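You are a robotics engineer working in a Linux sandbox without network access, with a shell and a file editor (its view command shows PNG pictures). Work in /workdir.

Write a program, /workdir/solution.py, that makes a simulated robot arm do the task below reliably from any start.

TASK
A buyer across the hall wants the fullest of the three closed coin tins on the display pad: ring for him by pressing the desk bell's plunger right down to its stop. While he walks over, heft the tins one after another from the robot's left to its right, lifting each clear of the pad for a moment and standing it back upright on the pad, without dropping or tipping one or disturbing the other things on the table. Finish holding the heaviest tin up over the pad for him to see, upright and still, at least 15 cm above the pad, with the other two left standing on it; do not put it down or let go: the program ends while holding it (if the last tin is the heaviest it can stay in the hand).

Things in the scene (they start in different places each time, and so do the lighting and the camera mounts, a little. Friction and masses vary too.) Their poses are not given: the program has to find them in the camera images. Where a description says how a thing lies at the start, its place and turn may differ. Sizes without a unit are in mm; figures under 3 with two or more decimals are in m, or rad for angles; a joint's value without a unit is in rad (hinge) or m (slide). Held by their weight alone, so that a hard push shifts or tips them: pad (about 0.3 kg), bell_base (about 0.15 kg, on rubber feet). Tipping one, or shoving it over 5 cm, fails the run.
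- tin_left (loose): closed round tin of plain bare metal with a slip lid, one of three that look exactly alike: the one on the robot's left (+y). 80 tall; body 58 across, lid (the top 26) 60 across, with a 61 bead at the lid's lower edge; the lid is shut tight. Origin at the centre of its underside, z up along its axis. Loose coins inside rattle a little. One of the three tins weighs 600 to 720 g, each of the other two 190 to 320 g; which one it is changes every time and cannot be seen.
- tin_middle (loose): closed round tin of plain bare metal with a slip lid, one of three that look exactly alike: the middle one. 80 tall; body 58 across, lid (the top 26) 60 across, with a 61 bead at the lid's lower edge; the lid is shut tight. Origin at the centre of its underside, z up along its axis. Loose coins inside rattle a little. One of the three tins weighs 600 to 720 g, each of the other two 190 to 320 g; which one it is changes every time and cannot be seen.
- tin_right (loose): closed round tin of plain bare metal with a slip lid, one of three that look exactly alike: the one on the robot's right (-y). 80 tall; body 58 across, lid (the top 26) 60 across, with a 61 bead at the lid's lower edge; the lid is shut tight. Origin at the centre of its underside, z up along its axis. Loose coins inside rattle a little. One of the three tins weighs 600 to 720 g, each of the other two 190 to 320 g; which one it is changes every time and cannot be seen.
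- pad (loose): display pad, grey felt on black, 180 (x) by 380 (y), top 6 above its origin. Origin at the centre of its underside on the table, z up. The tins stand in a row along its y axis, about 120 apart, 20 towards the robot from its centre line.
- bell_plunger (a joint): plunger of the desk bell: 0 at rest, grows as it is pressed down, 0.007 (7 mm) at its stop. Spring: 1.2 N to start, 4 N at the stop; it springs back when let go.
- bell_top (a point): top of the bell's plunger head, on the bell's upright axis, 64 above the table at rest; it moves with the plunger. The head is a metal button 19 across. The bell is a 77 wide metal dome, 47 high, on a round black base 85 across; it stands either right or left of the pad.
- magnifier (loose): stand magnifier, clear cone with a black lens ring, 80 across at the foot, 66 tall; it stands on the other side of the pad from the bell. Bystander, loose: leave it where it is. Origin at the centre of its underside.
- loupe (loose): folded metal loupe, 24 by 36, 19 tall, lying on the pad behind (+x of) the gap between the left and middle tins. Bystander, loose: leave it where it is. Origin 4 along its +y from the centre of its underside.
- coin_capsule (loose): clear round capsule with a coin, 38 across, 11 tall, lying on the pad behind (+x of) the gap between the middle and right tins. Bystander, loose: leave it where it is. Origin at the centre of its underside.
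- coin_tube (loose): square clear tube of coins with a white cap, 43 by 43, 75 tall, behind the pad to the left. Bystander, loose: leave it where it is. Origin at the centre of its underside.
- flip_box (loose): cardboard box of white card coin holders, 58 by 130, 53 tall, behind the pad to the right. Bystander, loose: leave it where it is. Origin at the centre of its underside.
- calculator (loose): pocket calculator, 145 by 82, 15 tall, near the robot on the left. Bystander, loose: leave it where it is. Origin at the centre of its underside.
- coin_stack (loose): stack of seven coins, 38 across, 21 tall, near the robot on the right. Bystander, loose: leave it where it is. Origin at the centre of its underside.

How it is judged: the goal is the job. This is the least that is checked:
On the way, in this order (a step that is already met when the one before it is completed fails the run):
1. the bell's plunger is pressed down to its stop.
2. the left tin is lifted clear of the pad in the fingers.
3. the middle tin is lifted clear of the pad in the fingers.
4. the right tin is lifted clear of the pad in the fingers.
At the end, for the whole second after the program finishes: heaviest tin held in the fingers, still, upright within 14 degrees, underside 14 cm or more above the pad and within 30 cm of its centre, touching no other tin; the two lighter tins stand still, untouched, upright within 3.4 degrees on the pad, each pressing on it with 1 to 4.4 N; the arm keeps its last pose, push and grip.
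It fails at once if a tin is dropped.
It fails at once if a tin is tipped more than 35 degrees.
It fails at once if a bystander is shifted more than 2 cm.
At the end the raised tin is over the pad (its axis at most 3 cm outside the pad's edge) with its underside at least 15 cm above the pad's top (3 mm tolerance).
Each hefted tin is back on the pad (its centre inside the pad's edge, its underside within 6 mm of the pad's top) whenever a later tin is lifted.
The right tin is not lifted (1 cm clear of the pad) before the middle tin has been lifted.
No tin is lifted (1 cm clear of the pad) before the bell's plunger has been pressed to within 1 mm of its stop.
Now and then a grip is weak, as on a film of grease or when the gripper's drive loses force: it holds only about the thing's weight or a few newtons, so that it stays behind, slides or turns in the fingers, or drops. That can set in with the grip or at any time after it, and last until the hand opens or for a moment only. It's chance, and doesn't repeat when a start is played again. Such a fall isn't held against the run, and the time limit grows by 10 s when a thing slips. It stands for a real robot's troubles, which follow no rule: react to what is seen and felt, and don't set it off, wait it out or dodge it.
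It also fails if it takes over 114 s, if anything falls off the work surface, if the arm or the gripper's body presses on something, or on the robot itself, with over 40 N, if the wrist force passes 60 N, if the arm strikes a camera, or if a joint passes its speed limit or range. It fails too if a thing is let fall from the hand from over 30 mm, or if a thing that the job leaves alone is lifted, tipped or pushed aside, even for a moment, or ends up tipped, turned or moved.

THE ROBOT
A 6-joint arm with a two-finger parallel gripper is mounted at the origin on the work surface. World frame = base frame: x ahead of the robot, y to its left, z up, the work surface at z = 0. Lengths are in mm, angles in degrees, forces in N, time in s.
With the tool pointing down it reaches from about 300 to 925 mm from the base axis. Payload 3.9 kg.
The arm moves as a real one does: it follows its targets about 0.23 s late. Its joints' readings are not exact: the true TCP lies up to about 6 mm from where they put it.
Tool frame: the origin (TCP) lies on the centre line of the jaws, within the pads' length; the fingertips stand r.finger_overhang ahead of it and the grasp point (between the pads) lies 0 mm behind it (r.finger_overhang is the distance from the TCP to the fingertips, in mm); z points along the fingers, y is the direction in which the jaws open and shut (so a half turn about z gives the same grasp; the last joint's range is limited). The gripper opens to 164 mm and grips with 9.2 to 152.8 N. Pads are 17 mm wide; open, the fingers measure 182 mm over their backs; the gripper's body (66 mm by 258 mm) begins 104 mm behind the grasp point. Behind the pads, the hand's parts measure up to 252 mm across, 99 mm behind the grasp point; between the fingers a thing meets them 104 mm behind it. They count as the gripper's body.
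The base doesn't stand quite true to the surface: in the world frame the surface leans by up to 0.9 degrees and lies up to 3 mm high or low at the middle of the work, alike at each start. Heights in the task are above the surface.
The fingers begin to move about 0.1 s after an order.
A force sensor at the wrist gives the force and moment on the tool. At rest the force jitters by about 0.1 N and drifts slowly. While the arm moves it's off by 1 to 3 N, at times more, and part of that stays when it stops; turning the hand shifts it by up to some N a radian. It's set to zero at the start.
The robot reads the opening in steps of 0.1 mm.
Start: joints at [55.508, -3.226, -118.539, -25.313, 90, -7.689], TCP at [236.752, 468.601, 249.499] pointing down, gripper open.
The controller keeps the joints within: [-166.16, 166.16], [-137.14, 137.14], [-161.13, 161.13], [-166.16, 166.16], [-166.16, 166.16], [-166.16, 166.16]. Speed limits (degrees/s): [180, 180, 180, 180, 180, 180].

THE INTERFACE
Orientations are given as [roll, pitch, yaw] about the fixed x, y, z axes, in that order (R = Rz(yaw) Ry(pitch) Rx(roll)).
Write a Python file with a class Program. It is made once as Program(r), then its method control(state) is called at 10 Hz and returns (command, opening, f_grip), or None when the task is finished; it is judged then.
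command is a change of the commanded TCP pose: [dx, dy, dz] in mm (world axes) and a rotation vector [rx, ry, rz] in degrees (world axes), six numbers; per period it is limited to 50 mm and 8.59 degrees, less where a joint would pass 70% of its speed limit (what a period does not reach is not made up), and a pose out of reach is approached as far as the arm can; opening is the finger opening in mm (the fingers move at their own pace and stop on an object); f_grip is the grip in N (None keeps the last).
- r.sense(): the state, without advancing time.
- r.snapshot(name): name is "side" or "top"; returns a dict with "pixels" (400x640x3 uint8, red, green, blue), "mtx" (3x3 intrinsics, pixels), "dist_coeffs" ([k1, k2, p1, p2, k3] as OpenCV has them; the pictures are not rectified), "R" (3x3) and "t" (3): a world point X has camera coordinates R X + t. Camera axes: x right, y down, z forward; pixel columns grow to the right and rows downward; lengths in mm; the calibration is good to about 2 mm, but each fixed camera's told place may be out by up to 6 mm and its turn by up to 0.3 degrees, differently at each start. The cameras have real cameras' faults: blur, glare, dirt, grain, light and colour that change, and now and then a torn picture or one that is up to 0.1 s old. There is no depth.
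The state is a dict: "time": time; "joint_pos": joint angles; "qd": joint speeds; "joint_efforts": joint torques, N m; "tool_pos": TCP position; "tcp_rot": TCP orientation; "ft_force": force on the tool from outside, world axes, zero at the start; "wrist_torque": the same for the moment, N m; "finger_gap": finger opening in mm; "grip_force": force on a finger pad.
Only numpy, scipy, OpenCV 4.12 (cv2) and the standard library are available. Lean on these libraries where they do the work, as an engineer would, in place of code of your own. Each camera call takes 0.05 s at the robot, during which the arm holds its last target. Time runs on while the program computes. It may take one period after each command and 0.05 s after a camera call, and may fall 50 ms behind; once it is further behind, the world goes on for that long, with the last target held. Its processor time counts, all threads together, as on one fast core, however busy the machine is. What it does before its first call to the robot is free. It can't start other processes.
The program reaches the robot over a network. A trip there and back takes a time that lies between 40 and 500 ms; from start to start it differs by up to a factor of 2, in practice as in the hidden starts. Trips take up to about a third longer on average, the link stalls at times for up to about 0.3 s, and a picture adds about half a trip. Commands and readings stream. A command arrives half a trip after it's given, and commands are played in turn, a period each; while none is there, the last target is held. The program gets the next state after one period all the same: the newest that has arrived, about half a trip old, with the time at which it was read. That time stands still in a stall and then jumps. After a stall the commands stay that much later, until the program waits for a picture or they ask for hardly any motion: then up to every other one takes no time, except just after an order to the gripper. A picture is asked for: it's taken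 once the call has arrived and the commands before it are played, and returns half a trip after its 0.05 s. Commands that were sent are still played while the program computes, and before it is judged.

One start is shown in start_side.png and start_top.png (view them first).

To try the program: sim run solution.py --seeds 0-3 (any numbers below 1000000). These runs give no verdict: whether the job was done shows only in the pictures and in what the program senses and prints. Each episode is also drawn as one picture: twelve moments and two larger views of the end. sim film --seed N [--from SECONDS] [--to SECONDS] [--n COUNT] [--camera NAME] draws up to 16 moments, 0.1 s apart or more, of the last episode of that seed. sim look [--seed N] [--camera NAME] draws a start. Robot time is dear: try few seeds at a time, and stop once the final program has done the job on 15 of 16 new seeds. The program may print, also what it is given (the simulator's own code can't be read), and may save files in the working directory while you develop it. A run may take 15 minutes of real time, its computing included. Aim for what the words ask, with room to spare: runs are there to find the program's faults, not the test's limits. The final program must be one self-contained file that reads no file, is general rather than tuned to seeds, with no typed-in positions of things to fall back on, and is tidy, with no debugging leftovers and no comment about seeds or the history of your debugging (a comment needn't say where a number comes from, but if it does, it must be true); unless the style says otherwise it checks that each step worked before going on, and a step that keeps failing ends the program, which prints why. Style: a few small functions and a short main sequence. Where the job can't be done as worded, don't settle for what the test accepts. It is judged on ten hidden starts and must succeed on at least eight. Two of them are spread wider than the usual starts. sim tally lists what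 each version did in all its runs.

View /workdir/start_side.png

View /workdir/start_top.png

```bash
cd /workdir; ls -la; sim --help; sim run --help; sim look --help; sim film --help; nproc; python3 -c "import matplotlib; print(1)"
```

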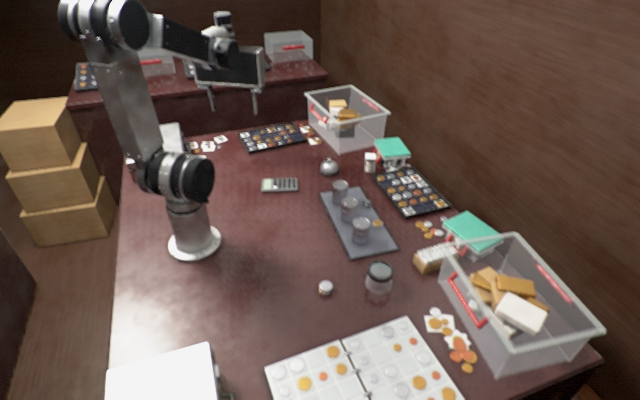

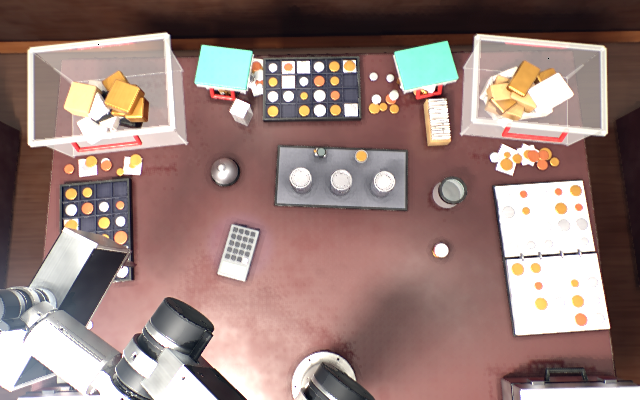

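```text
total 656
drwxr-xr-x  3 agent agent   4096 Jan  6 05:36 .
drwxr-xr-x 23 root  root    4096 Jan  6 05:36 ..
drwxr-xr-x  2 agent agent   4096 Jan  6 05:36 pics
-rw-r--r--  1 agent agent 348459 Jan  1  1970 start_side.png
-rw-r--r--  1 agent agent 306907 Jan  1  1970 start_top.png
usage: sim [-h] {run,look,film,tally} ...

positional arguments:
  {run,look,film,tally}

options:
  -h, --help            show this help message and exit
usage: sim run [-h] [--seeds SEEDS] [--film] program

positional arguments:
  program

options:
  -h, --help     show this help message and exit
  --seeds SEEDS
  --film
usage: sim look [-h] [--seed SEED] [--camera CAMERA]

options:
  -h, --help       show this help message and exit
  --seed SEED
  --camera CAMERA
usage: sim film [-h] [--seed SEED] [--from START] [--to STOP] [--n N]
                [--camera CAMERA]

options:
  -h, --help       show this help message and exit
  --seed SEED
  --from START
  --to STOP
  --n N
  --camera CAMERA
4
Traceback (most recent call last):
  File "<string>", line 1, in <module>
    import matplotlib; print(1)
    ^^^^^^^^^^^^^^^^^
ModuleNotFoundError: No module named 'matplotlib'
```

```bash
cd /workdir; mkdir -p d; cat > probe.py <<'E'
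import numpy as np, pickle, time, os, glob
class Program:
    def __init__(s, r):
        s.r=r
    def control(s, st):
        r=s.r
        n=len(glob.glob('/workdir/d/p*.pkl'))
        out={'st':st,'oh':r.finger_overhang}
        for c in ('top','side'):
            out[c]=[r.snapshot(c) for _ in range(3)]
        out['st2']=r.sense()
        print(n, st, r.finger_overhang, out['st2']['time'], [a for a in dir(r) if a[0]!='_'])
        for c in ('top','side'):
            print({k:v for k,v in out[c][0].items() if k!='pixels'})
        pickle.dump(out,open('/workdir/d/p%d.pkl'%time.time_ns(),'wb'))
        return None
E
time sim run probe.py --seeds 0-1; ls d pics
```

```text
seed 0: ran (2.88 s)
  peaks (forces smoothed over 0.04 s; joint_speed as a share of its limit): {'wrist_N': 0.05, 'joint_speed': 0.0}
  printed:
    0 {'time': 0.0, 'joint_pos': array([  55.50685862,   -3.20831686, -118.54014797,  -25.28832454,
             90.00045161,   -7.6928407 ]), 'qd': array([ 0.02106304, -0.01622438, -0.0448952 , -0.01750676, -0.09012336,
           -0.02330946]), 'joint_efforts': array([-1.84599959e-01, -2.64381197e+01,  3.32879380e+01, -7.81754332e+00,
           -3.11857703e-02,  2.93681606e-03]), 'tool_pos': array([236.6809814 , 468.47926801, 249.23530061]), 'tcp_rot': array([-1.79993729e+02,  4.30545614e-02,  6.31997015e+01]), 'ft_force': array([0., 0., 0.]), 'wrist_torque': array([-5.83304669e-05, -8.20728304e-04,  4.96467086e-04]), 'grip_force': 0.0, 'finger_gap': 164.04} 11.0 1.4917 ['PlanningError', 'finger_overhang', 'sense', 'snapshot']
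    {'mtx': array([[429.355,   0.   , 319.985],
           [  0.   , 429.355, 201.26 ],
           [  0.   ,   0.   ,   1.   ]]), 'dist_coeffs': array([0., 0., 0., 0., 0.]), 'R': array([[ 0.010941  , -0.99992831,  0.00486597],
           [-0.98610724, -0.01159615, -0.16570467],
           [ 0.16574922, -0.0029854 , -0.98616342]]), 't': array([  -4.34022097,  477.8606036 , 1155.30285091])}
    {'mtx': array([[385.01666667,   0.        , 322.54444444],
           [  0.        , 385.13333333, 201.27222222],
           [  0.        ,   0.        ,   1.        ]]), 'dist_coeffs': array([ 5.900e-03, -4.444e-02, -1.500e-04, -7.000e-05,  3.001e-02]), 'R': array([[ 0.9252893 , -0.37883327, -0.01802967],
           [-0.24826892, -0.56908151, -0.7839061 ],
           [ 0.28670936,  0.72981614, -0.62061756]]), 't': array([-438.11889396,  168.11673722, 1296.15618557])}
seed 1: ran (2.88 s)
  peaks (forces smoothed over 0.04 s; joint_speed as a share of its limit): {'wrist_N': 0.05, 'joint_speed': 0.0}
  printed:
    0 {'time': 0.0, 'joint_pos': array([  55.5086013 ,   -3.20671978, -118.54257829,  -25.29005918,
             90.0009439 ,   -7.68823122]), 'qd': array([-0.02134943,  0.01367345, -0.03584935,  0.00546646,  0.02789731,
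            0.03020533]), 'joint_efforts': array([-1.82967722e-01, -2.64479898e+01,  3.32916634e+01, -7.81642551e+00,
           -2.28682545e-02,  6.93534995e-03]), 'tool_pos': array([236.65858526, 468.47907394, 249.20446877]), 'tcp_rot': array([-1.79992937e+02,  4.52613509e-02,  6.31968349e+01]), 'ft_force': array([0., 0., 0.]), 'wrist_torque': array([0.00951271, 0.00634144, 0.00358449]), 'grip_force': 0.0, 'finger_gap': 164.04} 11.0 1.4667 ['PlanningError', 'finger_overhang', 'sense', 'snapshot']
    {'mtx': array([[429.355,   0.   , 319.985],
           [  0.   , 429.355, 201.26 ],
           [  0.   ,   0.   ,   1.   ]]), 'dist_coeffs': array([0., 0., 0., 0., 0.]), 'R': array([[ 0.01436805, -0.99942452,  0.03072764],
           [-0.98516003, -0.01940621, -0.1705377 ],
           [ 0.17103586, -0.02782135, -0.98487192]]), 't': array([ -15.65842836,  480.03844229, 1135.15341286])}
    {'mtx': array([[385.01666667,   0.        , 322.54444444],
           [  0.        , 385.13333333, 201.27222222],
           [  0.        ,   0.        ,   1.        ]]), 'dist_coeffs': array([ 5.900e-03, -4.444e-02, -1.500e-04, -7.000e-05,  3.001e-02]), 'R': array([[ 0.9374748 , -0.34783514, -0.01231751],
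           [-0.22303706, -0.57320131, -0.7884762 ],
           [ 0.26719932,  0.74192383, -0.61494191]]), 't': array([-429.20606471,  165.06108274, 1299.54230255])}
2 run
d:
p1799213793060092166.pkl
p1799213793322399270.pkl

pics:

real	0m5.556s
user	0m0.019s
sys	0m0.007s
```

```bash
cd /workdir; cat > probe.py <<'E'
import numpy as np, pickle, time, os, glob
class Program:
    def __init__(s, r):
        s.r=r
    def control(s, st):
        r=s.r
        out={'st':st}
        for c in ('top','side'):
            out[c]=[r.snapshot(c) for _ in range(2)]
        n=time.time_ns(); print(n)
        pickle.dump(out,open('/workdir/d/p%d.pkl'%n,'wb'))
        return None
E
sim run probe.py --seeds 2-15 | grep -v peaks | paste - - - ; ls pics; cat > view.py <<'E'
import pickle,glob,cv2,numpy as np
fs=sorted(glob.glob('d/p*.pkl'))
for c in('top','side'):
    ims=[pickle.load(open(f,'rb'))[c][0]['pixels'][:,:,::-1] for f in fs]
    ims=[i[70:290,150:510] if c=='top' else i[120:340,200:560] for i in ims]
    g=np.vstack([np.hstack(ims[i:i+4]) for i in range(0,16,4)])
    cv2.imwrite(c+'_all.png',cv2.resize(g,None,fx=1.35,fy=1.35,interpolation=cv2.INTER_CUBIC))
E
python3 view.py
```

View /workdir/top_all.png

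View /workdir/side_all.png

```text
seed 2: ran (2.63 s)	  printed:	    1799213811285424009
seed 3: ran (2.76 s)	  printed:	    1799213811490168397
seed 4: ran (2.72 s)	  printed:	    1799213811434228180
seed 5: ran (3.13 s)	  printed:	    1799213811468151978
seed 6: ran (2.37 s)	  printed:	    1799213816724453845
seed 7: ran (2.36 s)	  printed:	    1799213816840787528
seed 8: ran (2.65 s)	  printed:	    1799213817253367794
seed 9: ran (3.0 s)	  printed:	    1799213817450382812
seed 10: ran (2.48 s)	  printed:	    1799213822850254340
seed 11: ran (2.88 s)	  printed:	    1799213822611822144
seed 12: ran (3.1 s)	  printed:	    1799213823433499385
seed 13: ran (2.48 s)	  printed:	    1799213823266465395
seed 14: ran (2.53 s)	  printed:	    1799213827055537959
seed 15: ran (2.44 s)	  printed:	    1799213826967226535
14 run
```

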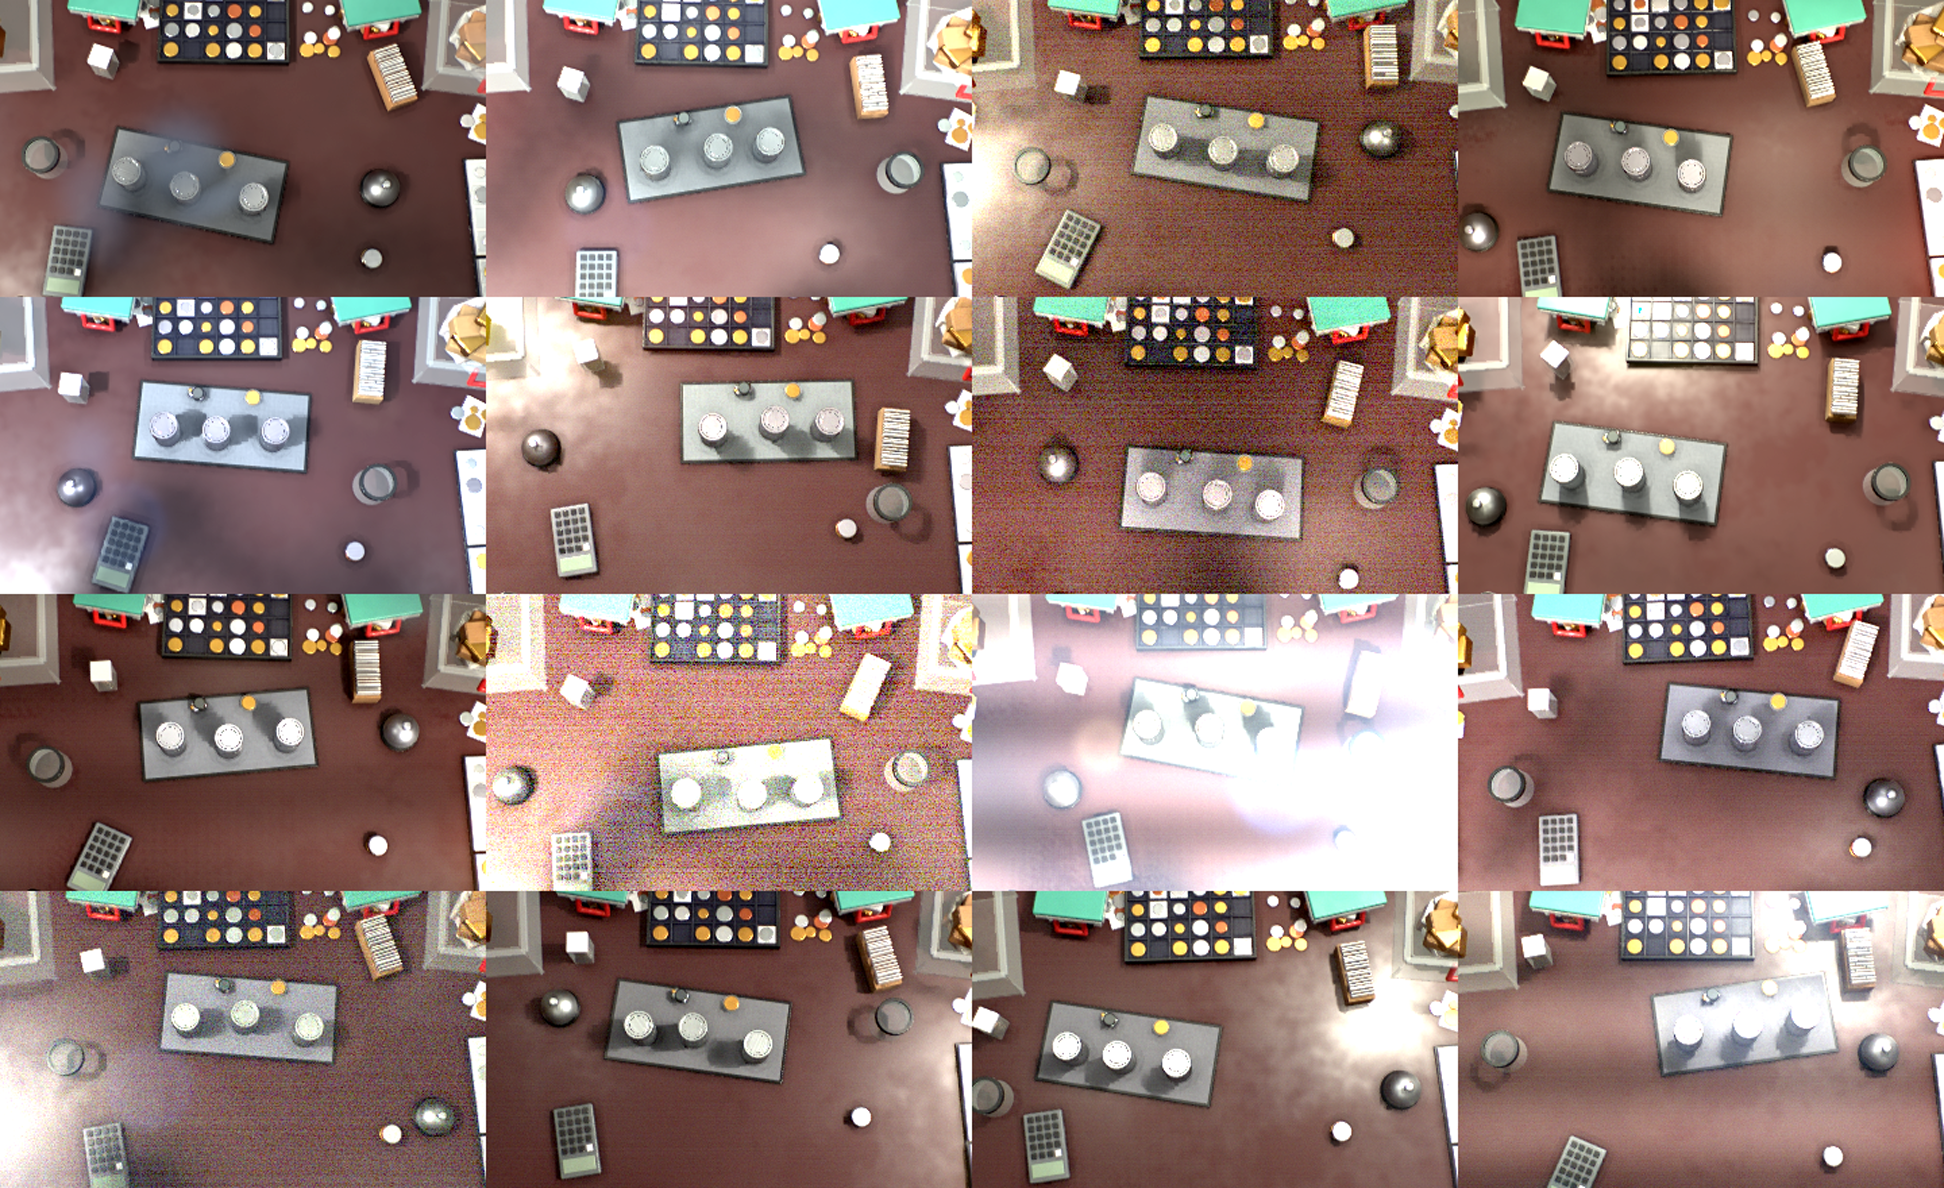

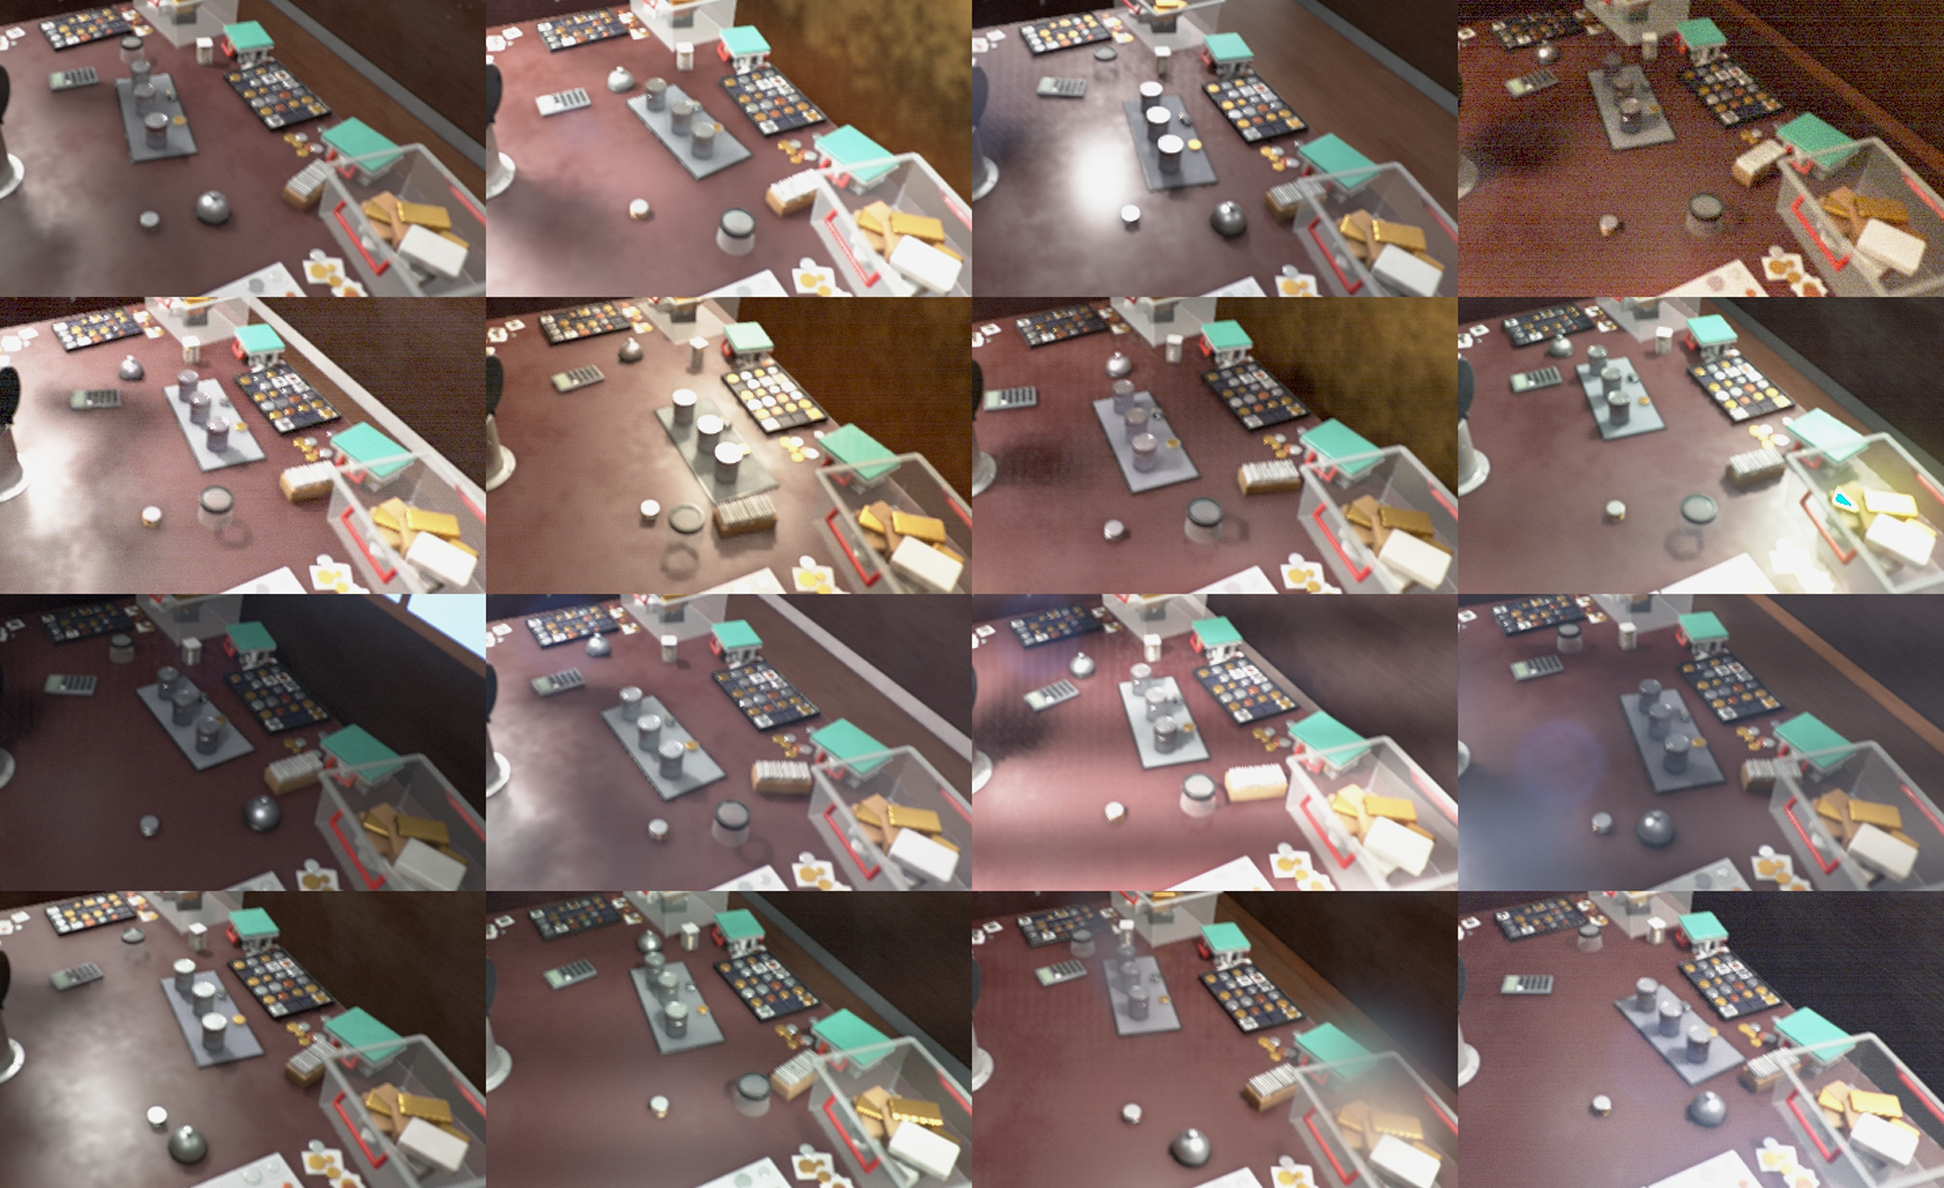

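```bash
cd /workdir; cat > view2.py <<'E'
import pickle,glob,cv2,numpy as np
fs=sorted(glob.glob('d/p*.pkl'))
def ortho(s,z,res=1.0,xr=(850,330),yr=(520,-520)):
    xs=np.arange(xr[0],xr[1],-res);ys=np.arange(yr[0],yr[1],-res)
    X,Y=np.meshgrid(xs,ys,indexing='ij');P=np.stack([X,Y,X*0+z],-1).reshape(-1,3)
    uv=cv2.projectPoints(P,cv2.Rodrigues(s['R'])[0],s['t'],s['mtx'],s['dist_coeffs'])[0].reshape(*X.shape,2).astype('f4')
    return cv2.remap(s['pixels'],uv,None,cv2.INTER_CUBIC)[:,:,::-1]
rows=[]
for i in (0,9,10):
    d=pickle.load(open(fs[i],'rb'))
    rows.append(np.hstack([ortho(d['top'][1],6,1.05),ortho(d['side'][1],6,1.05)]))
    for c in('top','side'): print(c,-d[c][0]['R'].T@d[c][0]['t'])
cv2.imwrite('v.png',np.vstack(rows))
E
python3 view2.py
```

View /workdir/v.png

```text
top [ 279.77874309    4.65046888 1218.52226051]
side [   75.50477615 -1016.25758478   928.30588177]
top [ 2.93866695e+02 -4.75987662e-01  1.21722610e+03]
side [  67.72612573 -995.32709834  926.56053112]
top [ 292.63463376    4.91166922 1236.64571185]
side [   92.40576459 -1031.96373515   933.75395847]
```

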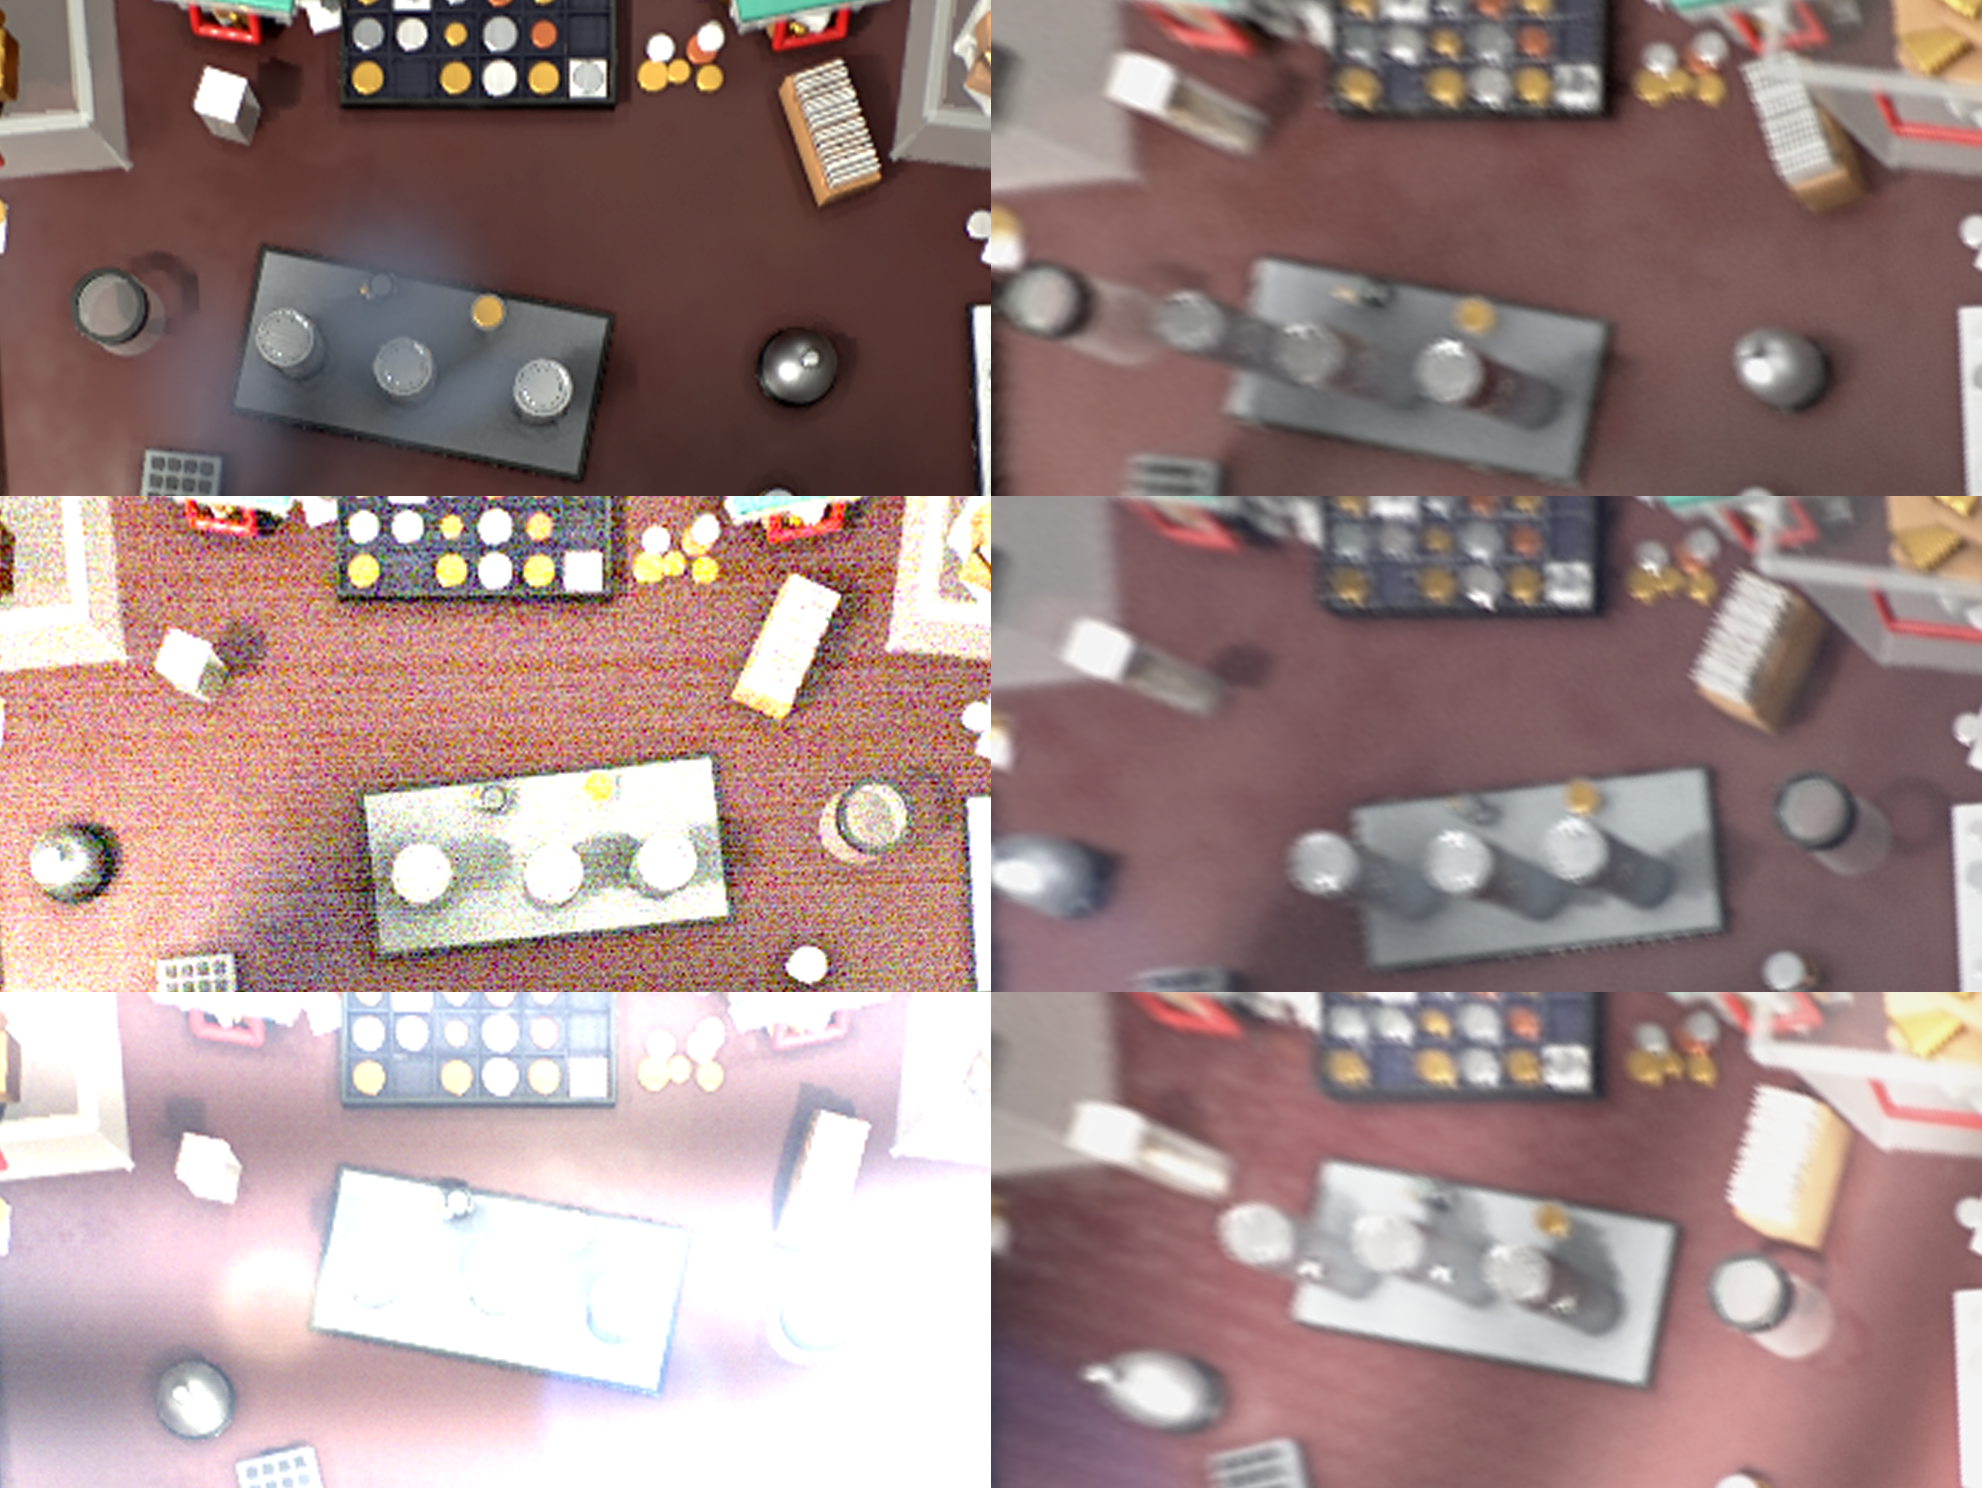

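```bash
cd /workdir; cat > vis.py <<'E'
import cv2
import numpy as np
from scipy.ndimage import shift

PAD_SIZE, PAD_TOP = np.array([180.0, 380.0]), 6.0
TIN_RINGS = [(30, 86, 1.0), (29, 6, 0.3)]
BELL_RINGS = [(42.5, 4, 1.0), (38.5, 14, 0.5), (33, 28, 0.5), (9.5, 63, 0.3)]
MAGNIFIER_RINGS = [(34, 62, 1.0), (27, 66, 1.0), (40, 0, 0.5)]
CELL = 2.0
GRID = np.stack(np.meshgrid(np.arange(200, 900, CELL), np.arange(-680, 680, CELL), indexing="ij"), -1)

def view(shots):
    s=dict(shots[0])
    s["pixels"]=cv2.undistort(np.mean([x["pixels"] for x in shots],0).astype("f4"),s["mtx"],s["dist_coeffs"])
    return s

def rect(view,z):
    x0, y0 = GRID[0, 0]
    to_world = np.array([[0, CELL, x0], [CELL, 0, y0], [0, 0, z], [0, 0, 1]])
    h = view["mtx"] @ np.c_[view["R"], view["t"]] @ to_world
    return cv2.warpPerspective(view["pixels"], h, GRID.shape[1::-1], flags=cv2.INTER_LINEAR | cv2.WARP_INVERSE_MAP, borderMode=cv2.BORDER_REPLICATE)

def edges(view, z):
    flat = cv2.GaussianBlur(rect(view,z), (0, 0), 0.8)
    gx, gy = cv2.Sobel(flat, -1, 0, 1), cv2.Sobel(flat, -1, 1, 0)
    xx, yy, xy = (cv2.transform(p, np.ones((1, 3))) for p in (gx * gx, gy * gy, gx * gy))
    norm = xx + yy + 0.7*cv2.blur(xx + yy, (21, 21)) + 200
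    return (xx - yy) / norm, 2 * xy / norm

def match(field, distance, angle):
    w = np.exp(-0.5 * (distance / 1.5) ** 2)
    return sum(cv2.filter2D(f, -1, (w * k(2 * angle) / w.sum()).astype("f4"), borderType=cv2.BORDER_CONSTANT) for f, k in zip(field, (np.cos, np.sin)))

def ring_score(view, rings):
    x, y = np.mgrid[-48:49:CELL, -48:49:CELL]
    return sum(w * match(edges(view, z), np.hypot(x, y) - r, np.arctan2(y, x)) for r, z, w in rings)/sum(w for _,_,w in rings)

def pad_score(field, yaw):
    x, y = np.mgrid[-170:171:CELL, -220:221:CELL]
    u = abs(x * np.cos(yaw) + y * np.sin(yaw)) - PAD_SIZE[0] / 2
    v = abs(y * np.cos(yaw) - x * np.sin(yaw)) - PAD_SIZE[1] / 2
    return match(field, np.maximum(u, v)+INSET, yaw + np.pi / 2 * (v > u))
INSET=3
def peak(score, mask=True):
    i=np.unravel_index(np.argmax(np.where(mask,score,-9)),score.shape)
    return GRID[i],score[i]
E
cat > t1.py <<'E'
import pickle,glob,time,vis
from vis import *
np.set_printoptions(precision=2,suppress=True,linewidth=200)
fs=sorted(glob.glob('d/p*.pkl'))
res=[]
for n,f in enumerate(fs):
    d=pickle.load(open(f,'rb')); t=time.process_time()
    o=[]
    for c in('top','side'):
        v=view(d[c]); F=edges(v,6)
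        b=max(((*peak(pad_score(F,np.radians(a)))[::-1],a) for a in np.arange(-30,31,1.5)),key=lambda q:q[0])
        o.append(b)
        ins=[]
        for vis.INSET in (0,2,4,6,8): ins.append(peak(pad_score(F,np.radians(b[2])))[1])
        vis.INSET=3
        print(n,c,b,np.array(ins),end=' ')
    print(o[1][1]-o[0][1],time.process_time()-t); res.append(o)
pickle.dump(res,open('pads.pkl','wb'))
E
python3 t1.py
```

```text
0 top (np.float32(0.52575815), array([472.,  82.]), np.float64(-12.0)) [0.46 0.51 0.6  0.75 0.73] 0 side (np.float32(0.5408393), array([464.,  76.]), np.float64(-12.0)) [0.44 0.49 0.58 0.64 0.64] [-8. -6.] 1.4820499919999999
1 top (np.float32(0.59398293), array([546.,  -2.]), np.float64(10.5)) [0.46 0.58 0.59 0.78 0.83] 1 side (np.float32(0.5834201), array([550.,  -8.]), np.float64(10.5)) [0.44 0.55 0.61 0.66 0.67] [ 4. -6.] 1.472169433
2 top (np.float32(0.5289365), array([542., -20.]), np.float64(-9.0)) [0.46 0.5  0.65 0.79 0.75] 2 side (np.float32(0.53220654), array([542., -14.]), np.float64(-9.0)) [0.57 0.56 0.49 0.42 0.43] [0. 6.] 1.468645355
3 top (np.float32(0.55795556), array([538.,  96.]), np.float64(-10.5)) [0.43 0.53 0.58 0.73 0.79] 3 side (np.float32(0.5517543), array([538.,  88.]), np.float64(-10.5)) [0.43 0.5  0.59 0.63 0.6 ] [ 0. -8.] 1.5882728760000004
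4 top (np.float32(0.5360222), array([588.,   2.]), np.float64(-4.5)) [0.42 0.51 0.58 0.76 0.79] 4 side (np.float32(0.6666984), array([586.,  14.]), np.float64(-4.5)) [0.51 0.63 0.69 0.68 0.61] [-2. 12.] 1.527148112999999
5 top (np.float32(0.52961135), array([ 576., -112.]), np.float64(1.5)) [0.5  0.55 0.65 0.8  0.77] 5 side (np.float32(0.42960963), array([ 584., -124.]), np.float64(0.0)) [0.41 0.42 0.44 0.4  0.33] [  8. -12.] 1.5449836880000003
6 top (np.float32(0.53866005), array([466., -36.]), np.float64(-3.0)) [0.43 0.51 0.61 0.78 0.76] 6 side (np.float32(0.67064625), array([466., -22.]), np.float64(-3.0)) [0.5  0.61 0.71 0.72 0.68] [ 0. 14.] 1.6126214260000005
7 top (np.float32(0.56046796), array([494., 132.]), np.float64(-6.0)) [0.47 0.55 0.63 0.78 0.78] 7 side (np.float32(0.61455286), array([490., 142.]), np.float64(-6.0)) [0.48 0.55 0.66 0.69 0.66] [-4. 10.] 1.5508801830000003
8 top (np.float32(0.56304365), array([572.,  16.]), np.float64(6.0)) [0.49 0.57 0.64 0.8  0.78] 8 side (np.float32(0.61671627), array([566.,   6.]), np.float64(6.0)) [0.44 0.55 0.66 0.71 0.7 ] [ -6. -10.] 1.5737997939999993
9 top (np.float32(0.48029488), array([476., -48.]), np.float64(6.0)) [0.44 0.47 0.58 0.76 0.74] 9 side (np.float32(0.6273535), array([460., -52.]), np.float64(6.0)) [0.47 0.56 0.67 0.71 0.71] [-16.  -4.] 1.5382458159999999
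10 top (np.float32(0.663271), array([552.,  -8.]), np.float64(-10.5)) [0.56 0.67 0.65 0.79 0.72] 10 side (np.float32(0.70326126), array([556.,   2.]), np.float64(-10.5)) [0.51 0.65 0.73 0.73 0.66] [ 4. 10.] 1.533017202
11 top (np.float32(0.5734778), array([ 576., -110.]), np.float64(-7.5)) [0.45 0.55 0.59 0.77 0.8 ] 11 side (np.float32(0.6279015), array([578., -98.]), np.float64(-7.5)) [0.48 0.55 0.68 0.73 0.7 ] [ 2. 12.] 1.5630724469999997
12 top (np.float32(0.5155532), array([590., -28.]), np.float64(-6.0)) [0.46 0.5  0.64 0.79 0.74] 12 side (np.float32(0.6110151), array([578., -34.]), np.float64(-6.0)) [0.53 0.54 0.66 0.69 0.67] [-12.  -6.] 1.6340945429999998
13 top (np.float32(0.5771053), array([548.,  58.]), np.float64(-7.5)) [0.48 0.58 0.61 0.8  0.8 ] 13 side (np.float32(0.6167903), array([548.,  52.]), np.float64(-7.5)) [0.46 0.55 0.67 0.73 0.71] [ 0. -6.] 1.558585277999999
14 top (np.float32(0.6348716), array([532., 162.]), np.float64(-10.5)) [0.56 0.65 0.66 0.8  0.77] 14 side (np.float32(0.63418585), array([536., 154.]), np.float64(-10.5)) [0.46 0.56 0.68 0.72 0.71] [ 4. -8.] 1.6077196660000013
15 top (np.float32(0.56932175), array([602., -98.]), np.float64(9.0)) [0.51 0.57 0.59 0.67 0.63] 15 side (np.float32(0.54785955), array([ 594., -100.]), np.float64(9.0)) [0.48 0.49 0.59 0.63 0.62] [-8. -2.] 1.674994623
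```

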